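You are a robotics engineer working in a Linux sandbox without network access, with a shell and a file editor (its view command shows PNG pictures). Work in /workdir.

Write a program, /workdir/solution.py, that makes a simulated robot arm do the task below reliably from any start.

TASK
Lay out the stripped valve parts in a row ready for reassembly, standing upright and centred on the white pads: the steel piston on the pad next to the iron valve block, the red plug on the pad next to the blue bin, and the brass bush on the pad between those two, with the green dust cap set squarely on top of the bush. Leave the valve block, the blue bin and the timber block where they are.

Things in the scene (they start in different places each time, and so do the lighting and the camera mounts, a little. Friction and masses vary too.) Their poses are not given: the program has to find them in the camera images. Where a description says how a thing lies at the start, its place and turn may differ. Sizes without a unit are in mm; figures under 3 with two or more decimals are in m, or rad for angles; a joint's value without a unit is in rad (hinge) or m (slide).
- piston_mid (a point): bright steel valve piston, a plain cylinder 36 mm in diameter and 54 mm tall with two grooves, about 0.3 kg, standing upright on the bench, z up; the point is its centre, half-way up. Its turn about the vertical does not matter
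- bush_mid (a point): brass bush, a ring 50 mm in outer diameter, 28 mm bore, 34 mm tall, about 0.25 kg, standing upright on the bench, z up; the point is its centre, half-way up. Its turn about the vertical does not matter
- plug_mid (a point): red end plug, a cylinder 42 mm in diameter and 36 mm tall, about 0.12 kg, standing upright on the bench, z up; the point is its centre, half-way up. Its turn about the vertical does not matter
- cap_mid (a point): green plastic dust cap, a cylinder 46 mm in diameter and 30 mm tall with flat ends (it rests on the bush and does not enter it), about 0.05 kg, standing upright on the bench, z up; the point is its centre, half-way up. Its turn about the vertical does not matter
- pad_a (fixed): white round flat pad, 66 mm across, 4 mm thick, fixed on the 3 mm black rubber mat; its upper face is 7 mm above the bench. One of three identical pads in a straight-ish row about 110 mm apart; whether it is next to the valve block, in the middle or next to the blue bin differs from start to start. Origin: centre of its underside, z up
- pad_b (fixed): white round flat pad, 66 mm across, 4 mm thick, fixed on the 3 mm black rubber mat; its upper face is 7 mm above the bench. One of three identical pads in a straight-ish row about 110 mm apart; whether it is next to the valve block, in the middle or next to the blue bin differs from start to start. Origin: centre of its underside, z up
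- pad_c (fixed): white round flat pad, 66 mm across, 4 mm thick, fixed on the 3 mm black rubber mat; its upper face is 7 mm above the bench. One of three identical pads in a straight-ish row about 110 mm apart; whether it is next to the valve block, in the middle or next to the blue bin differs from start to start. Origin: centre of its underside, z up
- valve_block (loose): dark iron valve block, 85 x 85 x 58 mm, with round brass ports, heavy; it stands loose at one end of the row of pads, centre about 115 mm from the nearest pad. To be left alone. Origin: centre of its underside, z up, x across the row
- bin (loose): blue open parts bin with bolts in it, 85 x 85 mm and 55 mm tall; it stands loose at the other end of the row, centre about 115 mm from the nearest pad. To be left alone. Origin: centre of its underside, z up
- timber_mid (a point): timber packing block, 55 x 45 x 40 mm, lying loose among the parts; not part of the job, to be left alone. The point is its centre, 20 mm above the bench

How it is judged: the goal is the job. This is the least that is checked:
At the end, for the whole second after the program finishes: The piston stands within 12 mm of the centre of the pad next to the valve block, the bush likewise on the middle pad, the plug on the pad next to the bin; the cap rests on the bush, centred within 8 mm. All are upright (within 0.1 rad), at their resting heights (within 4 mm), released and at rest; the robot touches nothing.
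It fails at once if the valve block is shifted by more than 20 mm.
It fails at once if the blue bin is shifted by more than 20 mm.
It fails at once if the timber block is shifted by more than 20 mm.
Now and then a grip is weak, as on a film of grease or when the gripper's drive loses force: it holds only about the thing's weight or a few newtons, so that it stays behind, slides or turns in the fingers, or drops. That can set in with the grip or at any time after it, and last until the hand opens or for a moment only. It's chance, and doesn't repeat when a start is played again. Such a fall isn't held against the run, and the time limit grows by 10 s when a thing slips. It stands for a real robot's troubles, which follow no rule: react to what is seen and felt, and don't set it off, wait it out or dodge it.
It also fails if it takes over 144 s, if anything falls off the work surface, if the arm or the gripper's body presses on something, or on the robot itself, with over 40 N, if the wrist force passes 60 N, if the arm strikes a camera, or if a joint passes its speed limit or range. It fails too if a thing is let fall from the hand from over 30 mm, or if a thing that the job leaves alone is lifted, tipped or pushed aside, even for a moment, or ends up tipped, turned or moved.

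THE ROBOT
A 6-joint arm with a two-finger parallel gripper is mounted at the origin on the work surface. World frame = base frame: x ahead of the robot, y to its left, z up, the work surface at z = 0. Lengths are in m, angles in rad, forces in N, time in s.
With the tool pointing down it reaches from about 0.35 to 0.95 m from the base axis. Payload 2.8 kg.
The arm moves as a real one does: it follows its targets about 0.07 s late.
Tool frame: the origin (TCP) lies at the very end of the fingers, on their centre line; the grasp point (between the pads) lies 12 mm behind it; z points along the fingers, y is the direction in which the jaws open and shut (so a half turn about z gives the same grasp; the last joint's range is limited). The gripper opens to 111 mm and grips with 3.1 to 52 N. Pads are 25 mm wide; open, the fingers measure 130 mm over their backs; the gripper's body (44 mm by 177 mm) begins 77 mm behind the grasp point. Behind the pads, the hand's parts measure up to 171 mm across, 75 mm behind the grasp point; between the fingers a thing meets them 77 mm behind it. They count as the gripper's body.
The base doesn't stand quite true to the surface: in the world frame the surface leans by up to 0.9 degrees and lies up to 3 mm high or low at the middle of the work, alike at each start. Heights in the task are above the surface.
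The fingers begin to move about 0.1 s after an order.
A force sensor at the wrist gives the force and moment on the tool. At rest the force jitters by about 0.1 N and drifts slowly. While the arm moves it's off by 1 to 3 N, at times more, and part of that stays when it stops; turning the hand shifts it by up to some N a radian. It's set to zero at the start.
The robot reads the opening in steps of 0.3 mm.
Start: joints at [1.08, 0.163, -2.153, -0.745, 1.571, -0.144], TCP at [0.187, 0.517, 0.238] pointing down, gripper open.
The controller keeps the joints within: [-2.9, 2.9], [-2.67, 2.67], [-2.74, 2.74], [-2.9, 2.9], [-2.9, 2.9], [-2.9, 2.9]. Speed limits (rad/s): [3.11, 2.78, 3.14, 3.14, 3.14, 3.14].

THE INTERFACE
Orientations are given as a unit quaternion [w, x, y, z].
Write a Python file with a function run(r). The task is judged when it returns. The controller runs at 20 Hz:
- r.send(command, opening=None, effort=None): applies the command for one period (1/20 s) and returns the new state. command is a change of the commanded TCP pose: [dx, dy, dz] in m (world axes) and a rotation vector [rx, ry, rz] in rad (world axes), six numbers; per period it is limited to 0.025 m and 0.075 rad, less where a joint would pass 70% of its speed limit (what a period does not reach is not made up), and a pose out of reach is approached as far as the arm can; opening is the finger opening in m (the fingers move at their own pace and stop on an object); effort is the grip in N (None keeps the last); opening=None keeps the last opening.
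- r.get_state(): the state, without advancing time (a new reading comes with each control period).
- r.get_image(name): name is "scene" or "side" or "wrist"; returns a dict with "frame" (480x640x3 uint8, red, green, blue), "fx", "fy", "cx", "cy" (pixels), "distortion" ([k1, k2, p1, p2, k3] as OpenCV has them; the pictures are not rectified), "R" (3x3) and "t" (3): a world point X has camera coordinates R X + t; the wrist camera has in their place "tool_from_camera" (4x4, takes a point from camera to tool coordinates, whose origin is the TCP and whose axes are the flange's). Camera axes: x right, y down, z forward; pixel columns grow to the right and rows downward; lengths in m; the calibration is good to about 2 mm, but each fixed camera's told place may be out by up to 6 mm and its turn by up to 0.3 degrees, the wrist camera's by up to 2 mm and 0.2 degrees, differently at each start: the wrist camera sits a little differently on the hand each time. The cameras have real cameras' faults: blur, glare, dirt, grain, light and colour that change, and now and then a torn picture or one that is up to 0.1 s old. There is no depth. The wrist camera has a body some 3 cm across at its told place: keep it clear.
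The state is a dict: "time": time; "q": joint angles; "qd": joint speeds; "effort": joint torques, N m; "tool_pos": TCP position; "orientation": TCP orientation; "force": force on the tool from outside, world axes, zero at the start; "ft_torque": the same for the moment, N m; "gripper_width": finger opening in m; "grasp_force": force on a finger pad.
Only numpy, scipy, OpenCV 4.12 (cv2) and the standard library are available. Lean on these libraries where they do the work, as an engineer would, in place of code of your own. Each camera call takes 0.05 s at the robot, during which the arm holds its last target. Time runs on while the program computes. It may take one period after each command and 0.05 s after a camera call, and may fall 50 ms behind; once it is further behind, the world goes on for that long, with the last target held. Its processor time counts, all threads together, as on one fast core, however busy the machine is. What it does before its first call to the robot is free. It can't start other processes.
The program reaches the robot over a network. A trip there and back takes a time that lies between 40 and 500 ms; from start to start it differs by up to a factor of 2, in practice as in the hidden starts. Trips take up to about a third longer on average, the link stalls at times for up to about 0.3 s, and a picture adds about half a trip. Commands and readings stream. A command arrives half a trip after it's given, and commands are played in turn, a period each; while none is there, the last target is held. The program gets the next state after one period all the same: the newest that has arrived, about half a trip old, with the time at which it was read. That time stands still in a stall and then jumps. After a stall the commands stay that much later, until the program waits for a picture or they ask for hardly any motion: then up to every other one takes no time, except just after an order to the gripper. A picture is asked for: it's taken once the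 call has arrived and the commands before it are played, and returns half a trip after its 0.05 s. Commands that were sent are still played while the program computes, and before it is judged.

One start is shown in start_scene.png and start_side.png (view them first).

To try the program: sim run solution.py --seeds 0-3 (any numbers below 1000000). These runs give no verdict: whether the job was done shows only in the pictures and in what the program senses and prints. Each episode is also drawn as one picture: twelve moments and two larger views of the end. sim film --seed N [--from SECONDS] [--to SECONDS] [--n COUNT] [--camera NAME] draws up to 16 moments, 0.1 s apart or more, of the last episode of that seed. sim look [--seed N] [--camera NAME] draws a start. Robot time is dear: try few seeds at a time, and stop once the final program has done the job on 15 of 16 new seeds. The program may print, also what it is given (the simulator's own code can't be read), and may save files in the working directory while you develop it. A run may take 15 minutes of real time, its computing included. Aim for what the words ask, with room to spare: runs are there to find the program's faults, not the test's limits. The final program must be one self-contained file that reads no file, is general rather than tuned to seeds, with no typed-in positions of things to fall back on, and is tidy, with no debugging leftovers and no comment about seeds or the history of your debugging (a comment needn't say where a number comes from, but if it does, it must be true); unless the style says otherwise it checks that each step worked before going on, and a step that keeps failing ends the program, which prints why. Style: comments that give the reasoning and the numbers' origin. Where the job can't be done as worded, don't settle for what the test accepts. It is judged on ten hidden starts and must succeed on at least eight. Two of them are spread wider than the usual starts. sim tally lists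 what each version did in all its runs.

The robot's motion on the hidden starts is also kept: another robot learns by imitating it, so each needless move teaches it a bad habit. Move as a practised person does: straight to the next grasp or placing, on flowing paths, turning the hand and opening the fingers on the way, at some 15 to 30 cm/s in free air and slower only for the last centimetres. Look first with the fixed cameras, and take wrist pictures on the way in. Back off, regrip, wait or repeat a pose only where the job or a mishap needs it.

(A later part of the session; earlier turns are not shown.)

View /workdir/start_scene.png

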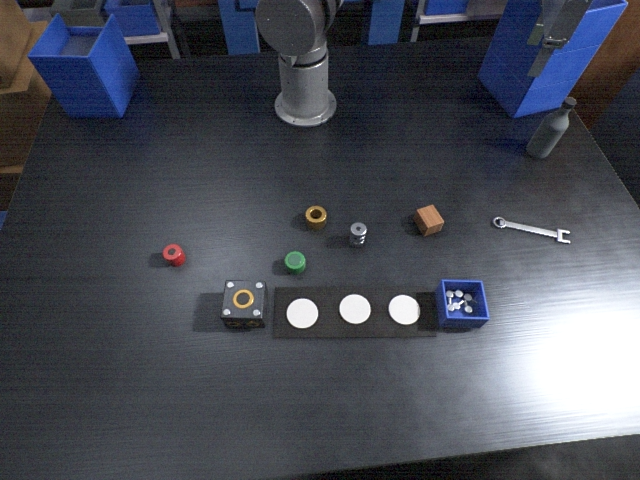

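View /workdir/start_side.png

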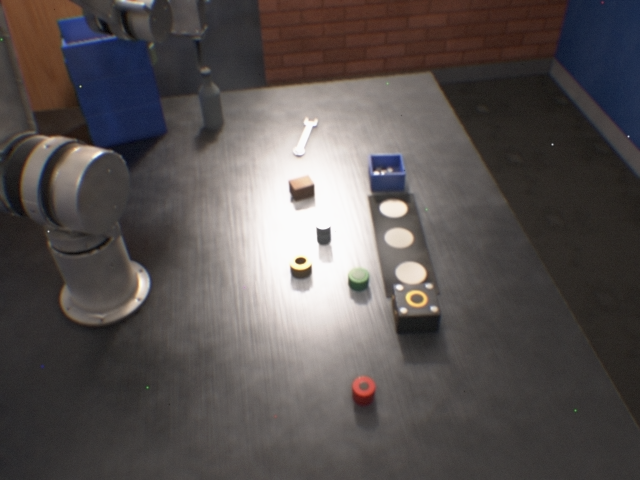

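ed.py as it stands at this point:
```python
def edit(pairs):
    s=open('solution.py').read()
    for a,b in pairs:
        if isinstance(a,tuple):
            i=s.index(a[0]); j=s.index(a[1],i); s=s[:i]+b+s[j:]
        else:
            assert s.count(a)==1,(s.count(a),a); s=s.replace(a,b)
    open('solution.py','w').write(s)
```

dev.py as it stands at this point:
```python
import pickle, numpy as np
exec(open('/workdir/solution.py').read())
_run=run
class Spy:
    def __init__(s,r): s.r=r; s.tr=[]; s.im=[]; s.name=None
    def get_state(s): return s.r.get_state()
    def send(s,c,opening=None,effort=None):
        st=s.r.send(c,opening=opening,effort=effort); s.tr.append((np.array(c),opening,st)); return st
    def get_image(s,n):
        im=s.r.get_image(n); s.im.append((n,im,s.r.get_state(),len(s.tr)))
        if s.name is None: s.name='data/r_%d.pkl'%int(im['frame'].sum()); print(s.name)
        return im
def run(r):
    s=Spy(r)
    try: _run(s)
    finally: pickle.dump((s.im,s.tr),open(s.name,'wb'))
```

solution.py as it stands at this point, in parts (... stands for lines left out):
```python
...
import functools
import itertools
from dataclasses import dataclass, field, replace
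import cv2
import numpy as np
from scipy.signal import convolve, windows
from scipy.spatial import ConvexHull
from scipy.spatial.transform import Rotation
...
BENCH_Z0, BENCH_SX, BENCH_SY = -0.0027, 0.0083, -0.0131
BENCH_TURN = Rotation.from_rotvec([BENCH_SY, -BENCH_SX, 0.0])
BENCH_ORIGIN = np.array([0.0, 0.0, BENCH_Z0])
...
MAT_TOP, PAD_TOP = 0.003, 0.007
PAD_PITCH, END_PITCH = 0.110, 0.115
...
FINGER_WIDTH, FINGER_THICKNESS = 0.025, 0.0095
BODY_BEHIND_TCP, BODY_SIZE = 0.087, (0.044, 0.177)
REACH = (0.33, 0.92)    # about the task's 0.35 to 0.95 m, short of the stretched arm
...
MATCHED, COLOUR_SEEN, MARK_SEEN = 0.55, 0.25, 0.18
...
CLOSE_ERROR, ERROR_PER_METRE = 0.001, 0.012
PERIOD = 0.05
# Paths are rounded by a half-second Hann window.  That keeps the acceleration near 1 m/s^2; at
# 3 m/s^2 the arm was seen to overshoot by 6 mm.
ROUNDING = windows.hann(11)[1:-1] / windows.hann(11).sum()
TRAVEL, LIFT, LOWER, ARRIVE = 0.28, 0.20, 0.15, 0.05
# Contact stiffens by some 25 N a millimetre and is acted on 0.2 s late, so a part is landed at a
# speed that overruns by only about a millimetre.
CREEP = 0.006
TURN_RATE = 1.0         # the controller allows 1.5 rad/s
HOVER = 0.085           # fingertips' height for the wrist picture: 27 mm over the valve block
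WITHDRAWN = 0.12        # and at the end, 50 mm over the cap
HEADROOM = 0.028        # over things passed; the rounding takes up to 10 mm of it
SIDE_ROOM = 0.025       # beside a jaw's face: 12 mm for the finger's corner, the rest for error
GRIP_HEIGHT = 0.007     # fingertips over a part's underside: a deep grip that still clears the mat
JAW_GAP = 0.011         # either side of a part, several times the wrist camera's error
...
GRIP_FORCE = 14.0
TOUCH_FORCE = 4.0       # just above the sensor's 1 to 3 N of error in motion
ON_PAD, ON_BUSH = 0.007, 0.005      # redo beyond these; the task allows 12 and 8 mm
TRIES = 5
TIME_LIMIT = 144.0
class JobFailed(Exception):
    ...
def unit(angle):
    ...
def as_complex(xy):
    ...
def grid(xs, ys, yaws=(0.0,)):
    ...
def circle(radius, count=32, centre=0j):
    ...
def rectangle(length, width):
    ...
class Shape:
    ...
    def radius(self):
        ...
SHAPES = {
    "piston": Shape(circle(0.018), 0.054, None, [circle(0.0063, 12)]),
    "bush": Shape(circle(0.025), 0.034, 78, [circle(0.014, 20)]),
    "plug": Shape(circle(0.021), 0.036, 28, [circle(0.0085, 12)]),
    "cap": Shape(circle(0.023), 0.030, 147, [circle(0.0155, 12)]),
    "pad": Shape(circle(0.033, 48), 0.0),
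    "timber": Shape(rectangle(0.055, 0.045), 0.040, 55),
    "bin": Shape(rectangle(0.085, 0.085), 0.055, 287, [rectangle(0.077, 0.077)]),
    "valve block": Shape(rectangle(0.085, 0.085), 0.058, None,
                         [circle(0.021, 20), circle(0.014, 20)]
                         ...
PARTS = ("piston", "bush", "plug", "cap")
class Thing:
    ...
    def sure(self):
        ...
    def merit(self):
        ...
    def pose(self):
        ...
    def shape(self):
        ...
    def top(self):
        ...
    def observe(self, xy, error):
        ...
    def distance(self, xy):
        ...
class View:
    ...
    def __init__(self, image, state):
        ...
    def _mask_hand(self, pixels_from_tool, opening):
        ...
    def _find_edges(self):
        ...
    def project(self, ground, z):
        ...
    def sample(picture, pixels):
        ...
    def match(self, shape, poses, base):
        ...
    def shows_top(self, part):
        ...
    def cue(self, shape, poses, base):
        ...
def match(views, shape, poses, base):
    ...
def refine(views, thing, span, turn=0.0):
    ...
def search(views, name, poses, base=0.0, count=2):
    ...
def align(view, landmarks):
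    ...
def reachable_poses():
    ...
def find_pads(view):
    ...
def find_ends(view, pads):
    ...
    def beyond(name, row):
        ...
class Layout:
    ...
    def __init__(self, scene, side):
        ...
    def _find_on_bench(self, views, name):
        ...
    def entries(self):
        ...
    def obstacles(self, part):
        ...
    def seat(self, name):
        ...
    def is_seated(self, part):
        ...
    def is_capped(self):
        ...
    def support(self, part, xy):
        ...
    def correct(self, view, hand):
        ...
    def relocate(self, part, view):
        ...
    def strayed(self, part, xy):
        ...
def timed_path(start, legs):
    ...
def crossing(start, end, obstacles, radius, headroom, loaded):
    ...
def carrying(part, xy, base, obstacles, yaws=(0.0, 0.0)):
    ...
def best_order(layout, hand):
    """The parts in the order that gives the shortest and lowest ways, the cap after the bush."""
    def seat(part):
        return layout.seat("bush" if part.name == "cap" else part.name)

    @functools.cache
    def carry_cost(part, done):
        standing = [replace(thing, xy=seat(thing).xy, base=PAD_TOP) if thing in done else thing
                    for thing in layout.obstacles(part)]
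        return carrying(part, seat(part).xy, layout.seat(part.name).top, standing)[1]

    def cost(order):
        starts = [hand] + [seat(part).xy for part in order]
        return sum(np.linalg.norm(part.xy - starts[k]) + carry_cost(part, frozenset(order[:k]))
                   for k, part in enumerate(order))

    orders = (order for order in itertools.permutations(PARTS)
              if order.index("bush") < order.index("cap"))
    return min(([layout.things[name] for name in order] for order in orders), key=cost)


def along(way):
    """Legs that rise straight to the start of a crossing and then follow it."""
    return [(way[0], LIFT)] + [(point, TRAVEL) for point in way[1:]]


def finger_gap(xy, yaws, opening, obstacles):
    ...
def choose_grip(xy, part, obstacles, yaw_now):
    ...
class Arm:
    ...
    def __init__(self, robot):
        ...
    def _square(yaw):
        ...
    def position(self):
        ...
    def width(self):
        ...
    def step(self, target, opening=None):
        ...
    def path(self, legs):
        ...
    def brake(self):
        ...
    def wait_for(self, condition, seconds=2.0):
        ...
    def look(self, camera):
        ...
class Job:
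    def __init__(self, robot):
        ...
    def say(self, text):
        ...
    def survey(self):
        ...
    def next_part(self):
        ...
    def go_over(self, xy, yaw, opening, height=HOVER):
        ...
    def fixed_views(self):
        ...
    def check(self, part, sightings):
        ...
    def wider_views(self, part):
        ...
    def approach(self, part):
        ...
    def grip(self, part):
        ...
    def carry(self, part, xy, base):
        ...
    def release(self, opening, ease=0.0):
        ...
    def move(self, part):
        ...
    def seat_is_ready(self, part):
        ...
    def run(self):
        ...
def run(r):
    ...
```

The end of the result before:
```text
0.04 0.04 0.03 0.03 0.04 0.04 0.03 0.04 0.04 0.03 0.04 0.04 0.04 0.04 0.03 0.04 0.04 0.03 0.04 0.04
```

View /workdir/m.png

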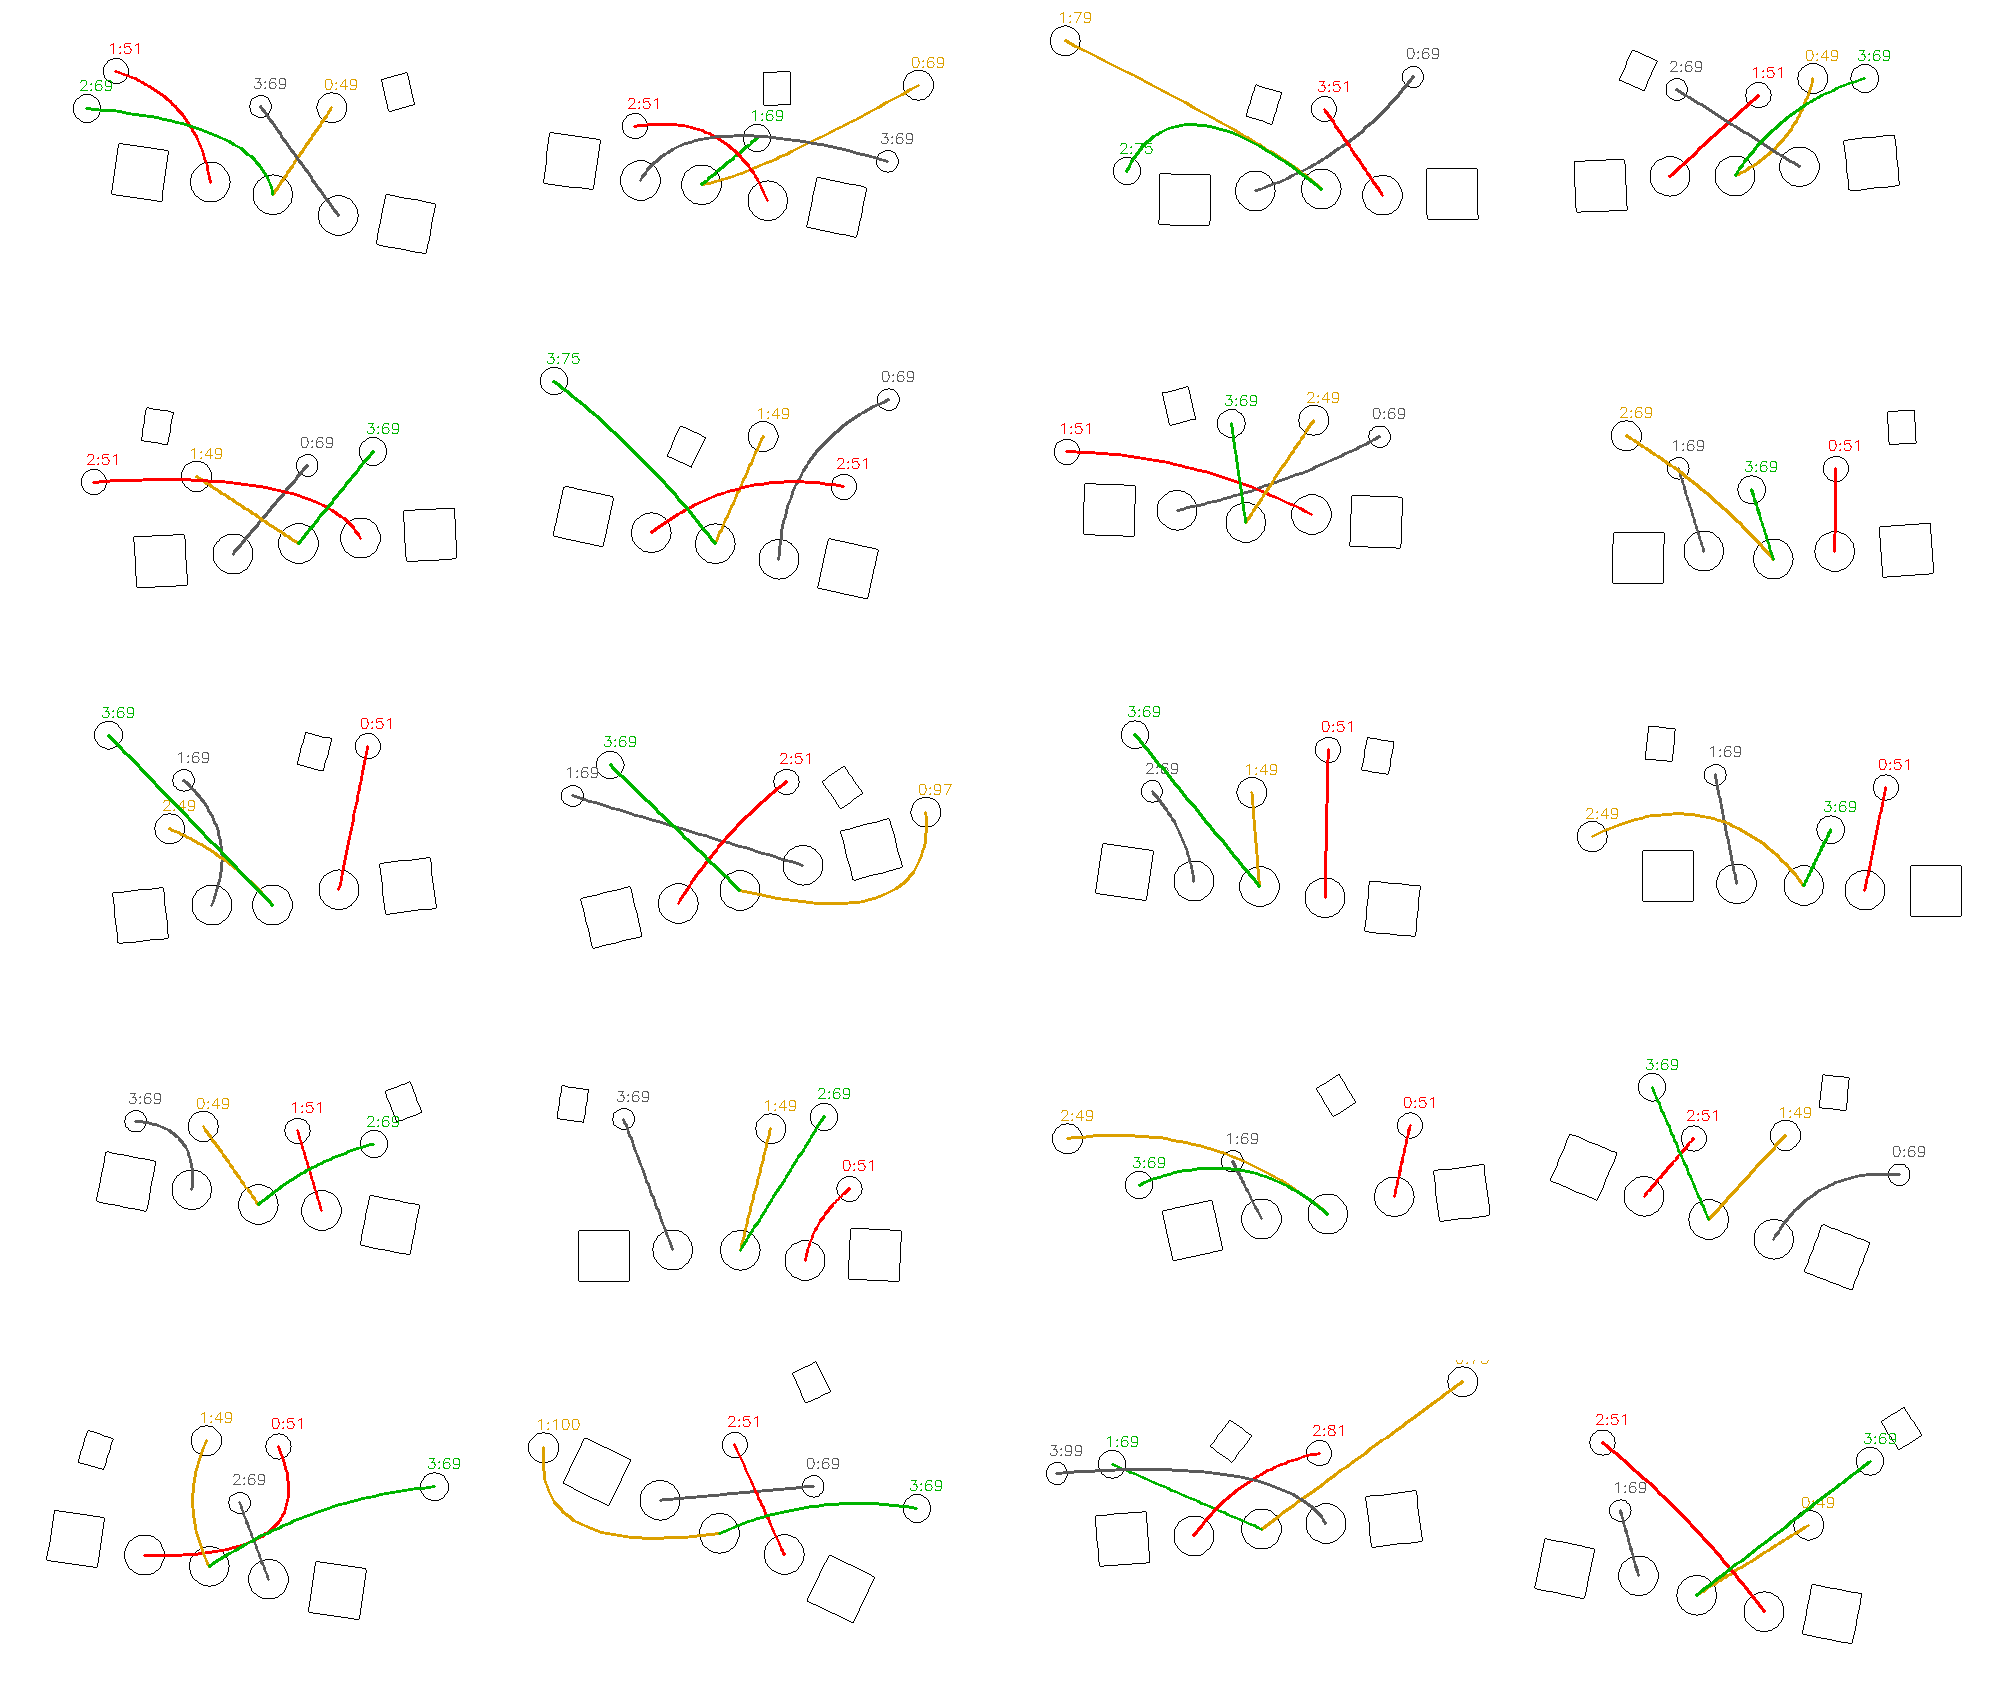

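```bash
cd /workdir; python3 - <<'E'
from ed import edit
edit([
('''    return [(way[0], LIFT)] + [(point, TRAVEL) for point in way[1:]]
''','''    steps = np.diff(as_complex(way))
    bend = np.abs(np.gradient(np.unwrap(np.angle(steps)))) / (np.abs(steps) + 1e-6)
    speeds = np.clip(np.sqrt(CORNERING / (bend + 1e-6)), TRAVEL / 2, TRAVEL)
    return [(way[0], LIFT), *zip(way[1:], speeds)]
'''),
("TURN_RATE = ","CORNERING = 0.6         # m/s^2 in a bend, at which the rounding cuts inside it by 2.5 mm\nTURN_RATE = "),
(("    def seat(part):","    orders = "),'''    goals = {}
    for name in PARTS:
        part, seat = layout.things[name], layout.seat(name)
        seat = goals.get(seat, seat)
        goals[part] = replace(part, xy=seat.xy, base=seat.top)

    @functools.cache
    def carry_cost(part, done):
        standing = [goals[thing] if thing in done else thing for thing in layout.obstacles(part)]
        return carrying(part, goals[part].xy, goals[part].base, standing)[1]

    def cost(order):
        starts = [hand] + [goals[part].xy for part in order]
        return sum(np.linalg.norm(part.xy - starts[k]) + carry_cost(part, frozenset(order[:k]))
                   for k, part in enumerate(order))

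'''),
])
E
cat > t3.py <<'E'
from solution import *
import pickle,glob
def clear(path,op,obs,R,hang):
    m=9
    for q in path:
        o=[t for t in obs if t.top>q[2]-0.003]
        if o: m=min(m,finger_gap(q[:2],q[3],op,o)[0])
        o=[t for t in obs if t.top>q[2]-hang-0.003]
        if o and R: m=min(m,min(t.distance(q[:2]) for t in o)-R)
    return min(m,.099)*1e3
for f in sorted(glob.glob('data/p_*')):
  log=pickle.load(open(f,'rb')); L=Layout(View(*log[0][1:3]),View(*log[1][1:3])); cur=np.array([.187,.517,.24,1.22]); o=[]; last=None; op=.111
  for p in best_order(L,cur[:2]):
    ob=L.obstacles(p); y,op2=choose_grip(p.xy,p,ob,cur[3]); end=np.r_[p.xy,HOVER,y]
    way,_=crossing(cur,end+[0,0,.015,0],L.obstacles(None),max(op,op2)/2+SIDE_ROOM,HEADROOM,False); P=timed_path(cur,along(way)+[(end,LOWER)])
    c0=clear(P,op,L.obstacles(None),0,0); rmin=np.abs(as_complex(P)).min()
    s=L.seat(p.name); ob=[t for t in ob if t is not s]; y2,op=choose_grip(s.xy,p,ob,y); e=np.r_[s.xy,s.top+.007,y2]
    P=timed_path(np.r_[p.xy,.007,y],along(carrying(p,s.xy,s.top,ob,(y,y2))[0])+[(e+[0,0,.01,0],LOWER),(e,ARRIVE)])
    o.append('%s empty%2.0f load%2.0f r%.2f a%.1f'%(p.name[:3],c0,clear(P,2*p.shape.radius,ob,p.shape.radius,.007),rmin,np.linalg.norm(np.diff(P[:,:3],2,axis=0),axis=1).max()*400))
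    p.xy,p.base=s.xy,s.top; cur=e
  print(' | '.join(o))
E
python3 t3.py
```

```text
bus empty99 load52 r0.45 a1.3 | plu empty-12 load19 r0.46 a1.3 | cap empty-8 load20 r0.53 a1.3 | pis empty-9 load16 r0.46 a1.4
bus empty99 load44 r0.50 a1.3 | cap empty-12 load33 r0.51 a1.2 | plu empty-9 load22 r0.53 a1.3 | pis empty-7 load26 r0.59 a1.4
pis empty99 load45 r0.49 a1.4 | bus empty-5 load23 r0.46 a1.2 | cap empty-11 load20 r0.58 a1.2 | plu empty-9 load23 r0.48 a1.3
bus empty99 load27 r0.41 a1.3 | plu empty-12 load25 r0.44 a1.3 | pis empty-8 load21 r0.45 a1.4 | cap empty-5 load30 r0.45 a1.3
pis empty99 load49 r0.45 a1.4 | bus empty-5 load22 r0.51 a1.3 | plu empty-12 load19 r0.57 a1.3 | cap empty-8 load56 r0.51 a1.2
pis empty99 load44 r0.44 a1.4 | bus empty-5 load56 r0.44 a1.3 | plu empty-11 load26 r0.55 a1.3 | cap empty-8 load58 r0.48 a1.2
pis empty99 load40 r0.48 a1.4 | plu empty-5 load21 r0.56 a1.3 | bus empty-8 load33 r0.43 a1.3 | cap empty-12 load25 r0.42 a1.2
plu empty99 load41 r0.47 a1.3 | pis empty-8 load29 r0.51 a1.4 | bus empty-5 load28 r0.49 a1.2 | cap empty-12 load56 r0.53 a1.2
plu empty99 load26 r0.44 a1.3 | pis empty-8 load35 r0.46 a1.4 | bus empty-5 load18 r0.54 a1.3 | cap empty-12 load23 r0.44 a1.3
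bus empty99 load23 r0.53 a1.0 | pis empty-12 load29 r0.56 a1.4 | plu empty-5 load21 r0.45 a1.3 | cap empty-8 load61 r0.48 a1.3
plu empty99 load28 r0.41 a1.3 | bus empty-8 load54 r0.47 a1.3 | pis empty-12 load33 r0.49 a1.4 | cap empty-5 load26 r0.42 a1.3
plu empty99 load35 r0.49 a1.3 | pis empty-8 load36 r0.44 a1.4 | bus empty-5 load25 r0.60 a1.3 | cap empty-12 load57 r0.55 a1.2
bus empty99 load59 r0.38 a1.3 | plu empty-12 load42 r0.47 a1.3 | cap empty-8 load20 r0.53 a1.2 | pis empty-9 load31 r0.49 a1.3
plu empty99 load20 r0.51 a1.3 | bus empty-8 load33 r0.46 a1.3 | cap empty-12 load65 r0.46 a1.3 | pis empty-9 load29 r0.49 a1.4
plu empty99 load23 r0.51 a1.3 | pis empty-8 load38 r0.52 a1.4 | bus empty-5 load18 r0.56 a1.3 | cap empty-11 load17 r0.58 a1.3
pis empty99 load27 r0.52 a1.4 | bus empty-5 load36 r0.48 a1.3 | plu empty-12 load38 r0.49 a1.3 | cap empty-8 load63 r0.42 a1.2
plu empty99 load24 r0.40 a1.3 | bus empty-8 load22 r0.42 a1.3 | pis empty-12 load44 r0.52 a1.4 | cap empty-5 load28 r0.58 a1.3
pis empty99 load46 r0.46 a1.4 | bus empty-5 load20 r0.53 a1.2 | plu empty-12 load30 r0.42 a1.3 | cap empty-7 load60 r0.59 a1.3
bus empty99 load73 r0.48 a1.2 | cap empty-12 load19 r0.51 a1.3 | plu empty-9 load30 r0.45 a1.1 | pis empty-8 load33 r0.56 a1.3
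bus empty99 load62 r0.48 a1.3 | pis empty-12 load40 r0.57 a1.4 | plu empty-5 load14 r0.48 a1.3 | cap empty-8 load19 r0.49 a1.3
```

```bash
cd /workdir; sim run dev.py --seeds 11-18 | grep -v drawn
```

```text
seed 11: ran (28.43 s, 0.48 s of it while the program computed)
  peaks (forces smoothed over 0.04 s; joint_speed as a share of its limit): {'wrist_N': 20.19, 'joint_speed': 0.29}
  printed:
    data/r_92140451.pkl
      7.5 s  piston felt to land -0.0 mm from the expected height
     10.1 s  piston seen in place, 3.9 mm off centre
     14.3 s  bush felt to land -0.1 mm from the expected height
     16.3 s  bush seen in place, 2.2 mm off centre
     19.8 s  plug felt to land -0.0 mm from the expected height
     22.2 s  plug seen in place, 3.0 mm off centre
     25.7 s  cap felt to land -0.2 mm from the expected height
     27.1 s  cap seen in place, 1.5 mm off centre
     27.1 s  done
seed 12: ran (26.69 s, 0.58 s of it while the program computed)
  peaks (forces smoothed over 0.04 s; joint_speed as a share of its limit): {'wrist_N': 11.97, 'joint_speed': 0.26}
  printed:
    data/r_114539312.pkl
      6.7 s  plug felt to land -0.0 mm from the expected height
      9.3 s  plug seen in place, 1.1 mm off centre
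     12.7 s  piston felt to land -0.0 mm from the expected height
     15.3 s  piston seen in place, 2.2 mm off centre
     19.1 s  bush felt to land -0.0 mm from the expected height
     20.9 s  bush seen in place, 3.2 mm off centre
     23.9 s  cap felt to land -0.0 mm from the expected height
     25.3 s  cap seen in place, 2.1 mm off centre
     25.3 s  done
seed 13: ran (27.93 s, 0.5 s of it while the program computed)
  peaks (forces smoothed over 0.04 s; joint_speed as a share of its limit): {'wrist_N': 21.43, 'joint_speed': 0.33}
  printed:
    data/r_113495061.pkl
      7.3 s  piston felt to land -0.0 mm from the expected height
      9.8 s  piston seen in place, 2.1 mm off centre
     14.2 s  plug felt to land -0.1 mm from the expected height
     16.6 s  plug seen in place, 2.1 mm off centre
     19.7 s  bush felt to land +0.0 mm from the expected height
     22.1 s  bush seen in place, 1.3 mm off centre
     25.1 s  cap felt to land -0.0 mm from the expected height
     26.6 s  cap seen in place, 0.1 mm off centre
     26.6 s  done
seed 14: ran (27.82 s, 0.49 s of it while the program computed)
  peaks (forces smoothed over 0.04 s; joint_speed as a share of its limit): {'wrist_N': 13.18, 'joint_speed': 0.32}
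  printed:
    data/r_108822422.pkl
      7.0 s  piston felt to land -0.0 mm from the expected height
      9.4 s  piston seen in place, 2.6 mm off centre
     12.7 s  bush felt to land -0.1 mm from the expected height
     15.0 s  bush seen in place, 3.5 mm off centre
     18.9 s  plug felt to land -0.1 mm from the expected height
     21.6 s  plug seen in place, 3.5 mm off centre
     25.2 s  cap felt to land -0.0 mm from the expected height
     26.5 s  cap seen in place, 0.7 mm off centre
     26.5 s  done
seed 15: ran (29.3 s, 0.53 s of it while the program computed)
  peaks (forces smoothed over 0.04 s; joint_speed as a share of its limit): {'wrist_N': 15.73, 'joint_speed': 0.3}
  printed:
    data/r_89016127.pkl
      7.6 s  plug felt to land -0.1 mm from the expected height
     10.5 s  plug seen in place, 3.2 mm off centre
     14.2 s  bush felt to land -0.0 mm from the expected height
     16.2 s  bush seen in place, 2.2 mm off centre
     19.7 s  piston felt to land -0.0 mm from the expected height
     22.6 s  piston seen in place, 3.1 mm off centre
     26.4 s  cap felt to land -0.0 mm from the expected height
     27.9 s  cap seen in place, 2.8 mm off centre
     27.9 s  done
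seed 16: ran (32.12 s, 0.56 s of it while the program computed)
  peaks (forces smoothed over 0.04 s; joint_speed as a share of its limit): {'wrist_N': 11.66, 'joint_speed': 0.27}
  printed:
    data/r_102013524.pkl
      5.1 s  piston slipped out of the fingers
      9.8 s  piston felt to land +0.0 mm from the expected height
     13.1 s  piston seen in place, 2.3 mm off centre
     17.5 s  bush felt to land -0.1 mm from the expected height
     20.2 s  bush seen in place, 1.2 mm off centre
     24.2 s  cap felt to land -0.0 mm from the expected height
     25.9 s  cap seen in place, 2.3 mm off centre
     29.2 s  plug felt to land -0.0 mm from the expected height
     30.7 s  plug seen in place, 2.3 mm off centre
     30.7 s  done
seed 17: ran (28.87 s, 0.47 s of it while the program computed)
  peaks (forces smoothed over 0.04 s; joint_speed as a share of its limit): {'wrist_N': 12.03, 'joint_speed': 0.3}
  printed:
    data/r_127487284.pkl
      7.1 s  plug set down unfelt
      9.9 s  plug seen in place, 1.3 mm off centre
     13.6 s  piston felt to land -0.0 mm from the expected height
     15.9 s  piston seen in place, 1.0 mm off centre
     19.4 s  bush felt to land -0.0 mm from the expected height
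     22.4 s  bush seen in place, 1.8 mm off centre
     26.2 s  cap felt to land -0.0 mm from the expected height
     27.5 s  cap seen in place, 0.5 mm off centre
     27.5 s  done
seed 18: ran (27.07 s, 0.59 s of it while the program computed)
  peaks (forces smoothed over 0.04 s; joint_speed as a share of its limit): {'wrist_N': 12.51, 'joint_speed': 0.22}
  printed:
    data/r_100335157.pkl
      7.2 s  bush felt to land -0.0 mm from the expected height
      9.1 s  bush seen in place, 1.1 mm off centre
     11.8 s  cap felt to land -0.1 mm from the expected height
     13.7 s  cap seen in place, 1.7 mm off centre
     17.3 s  plug felt to land -0.0 mm from the expected height
     19.7 s  plug seen in place, 2.0 mm off centre
     24.1 s  piston felt to land -0.0 mm from the expected height
     25.7 s  piston seen in place, 1.6 mm off centre
     25.7 s  done
8 run
```

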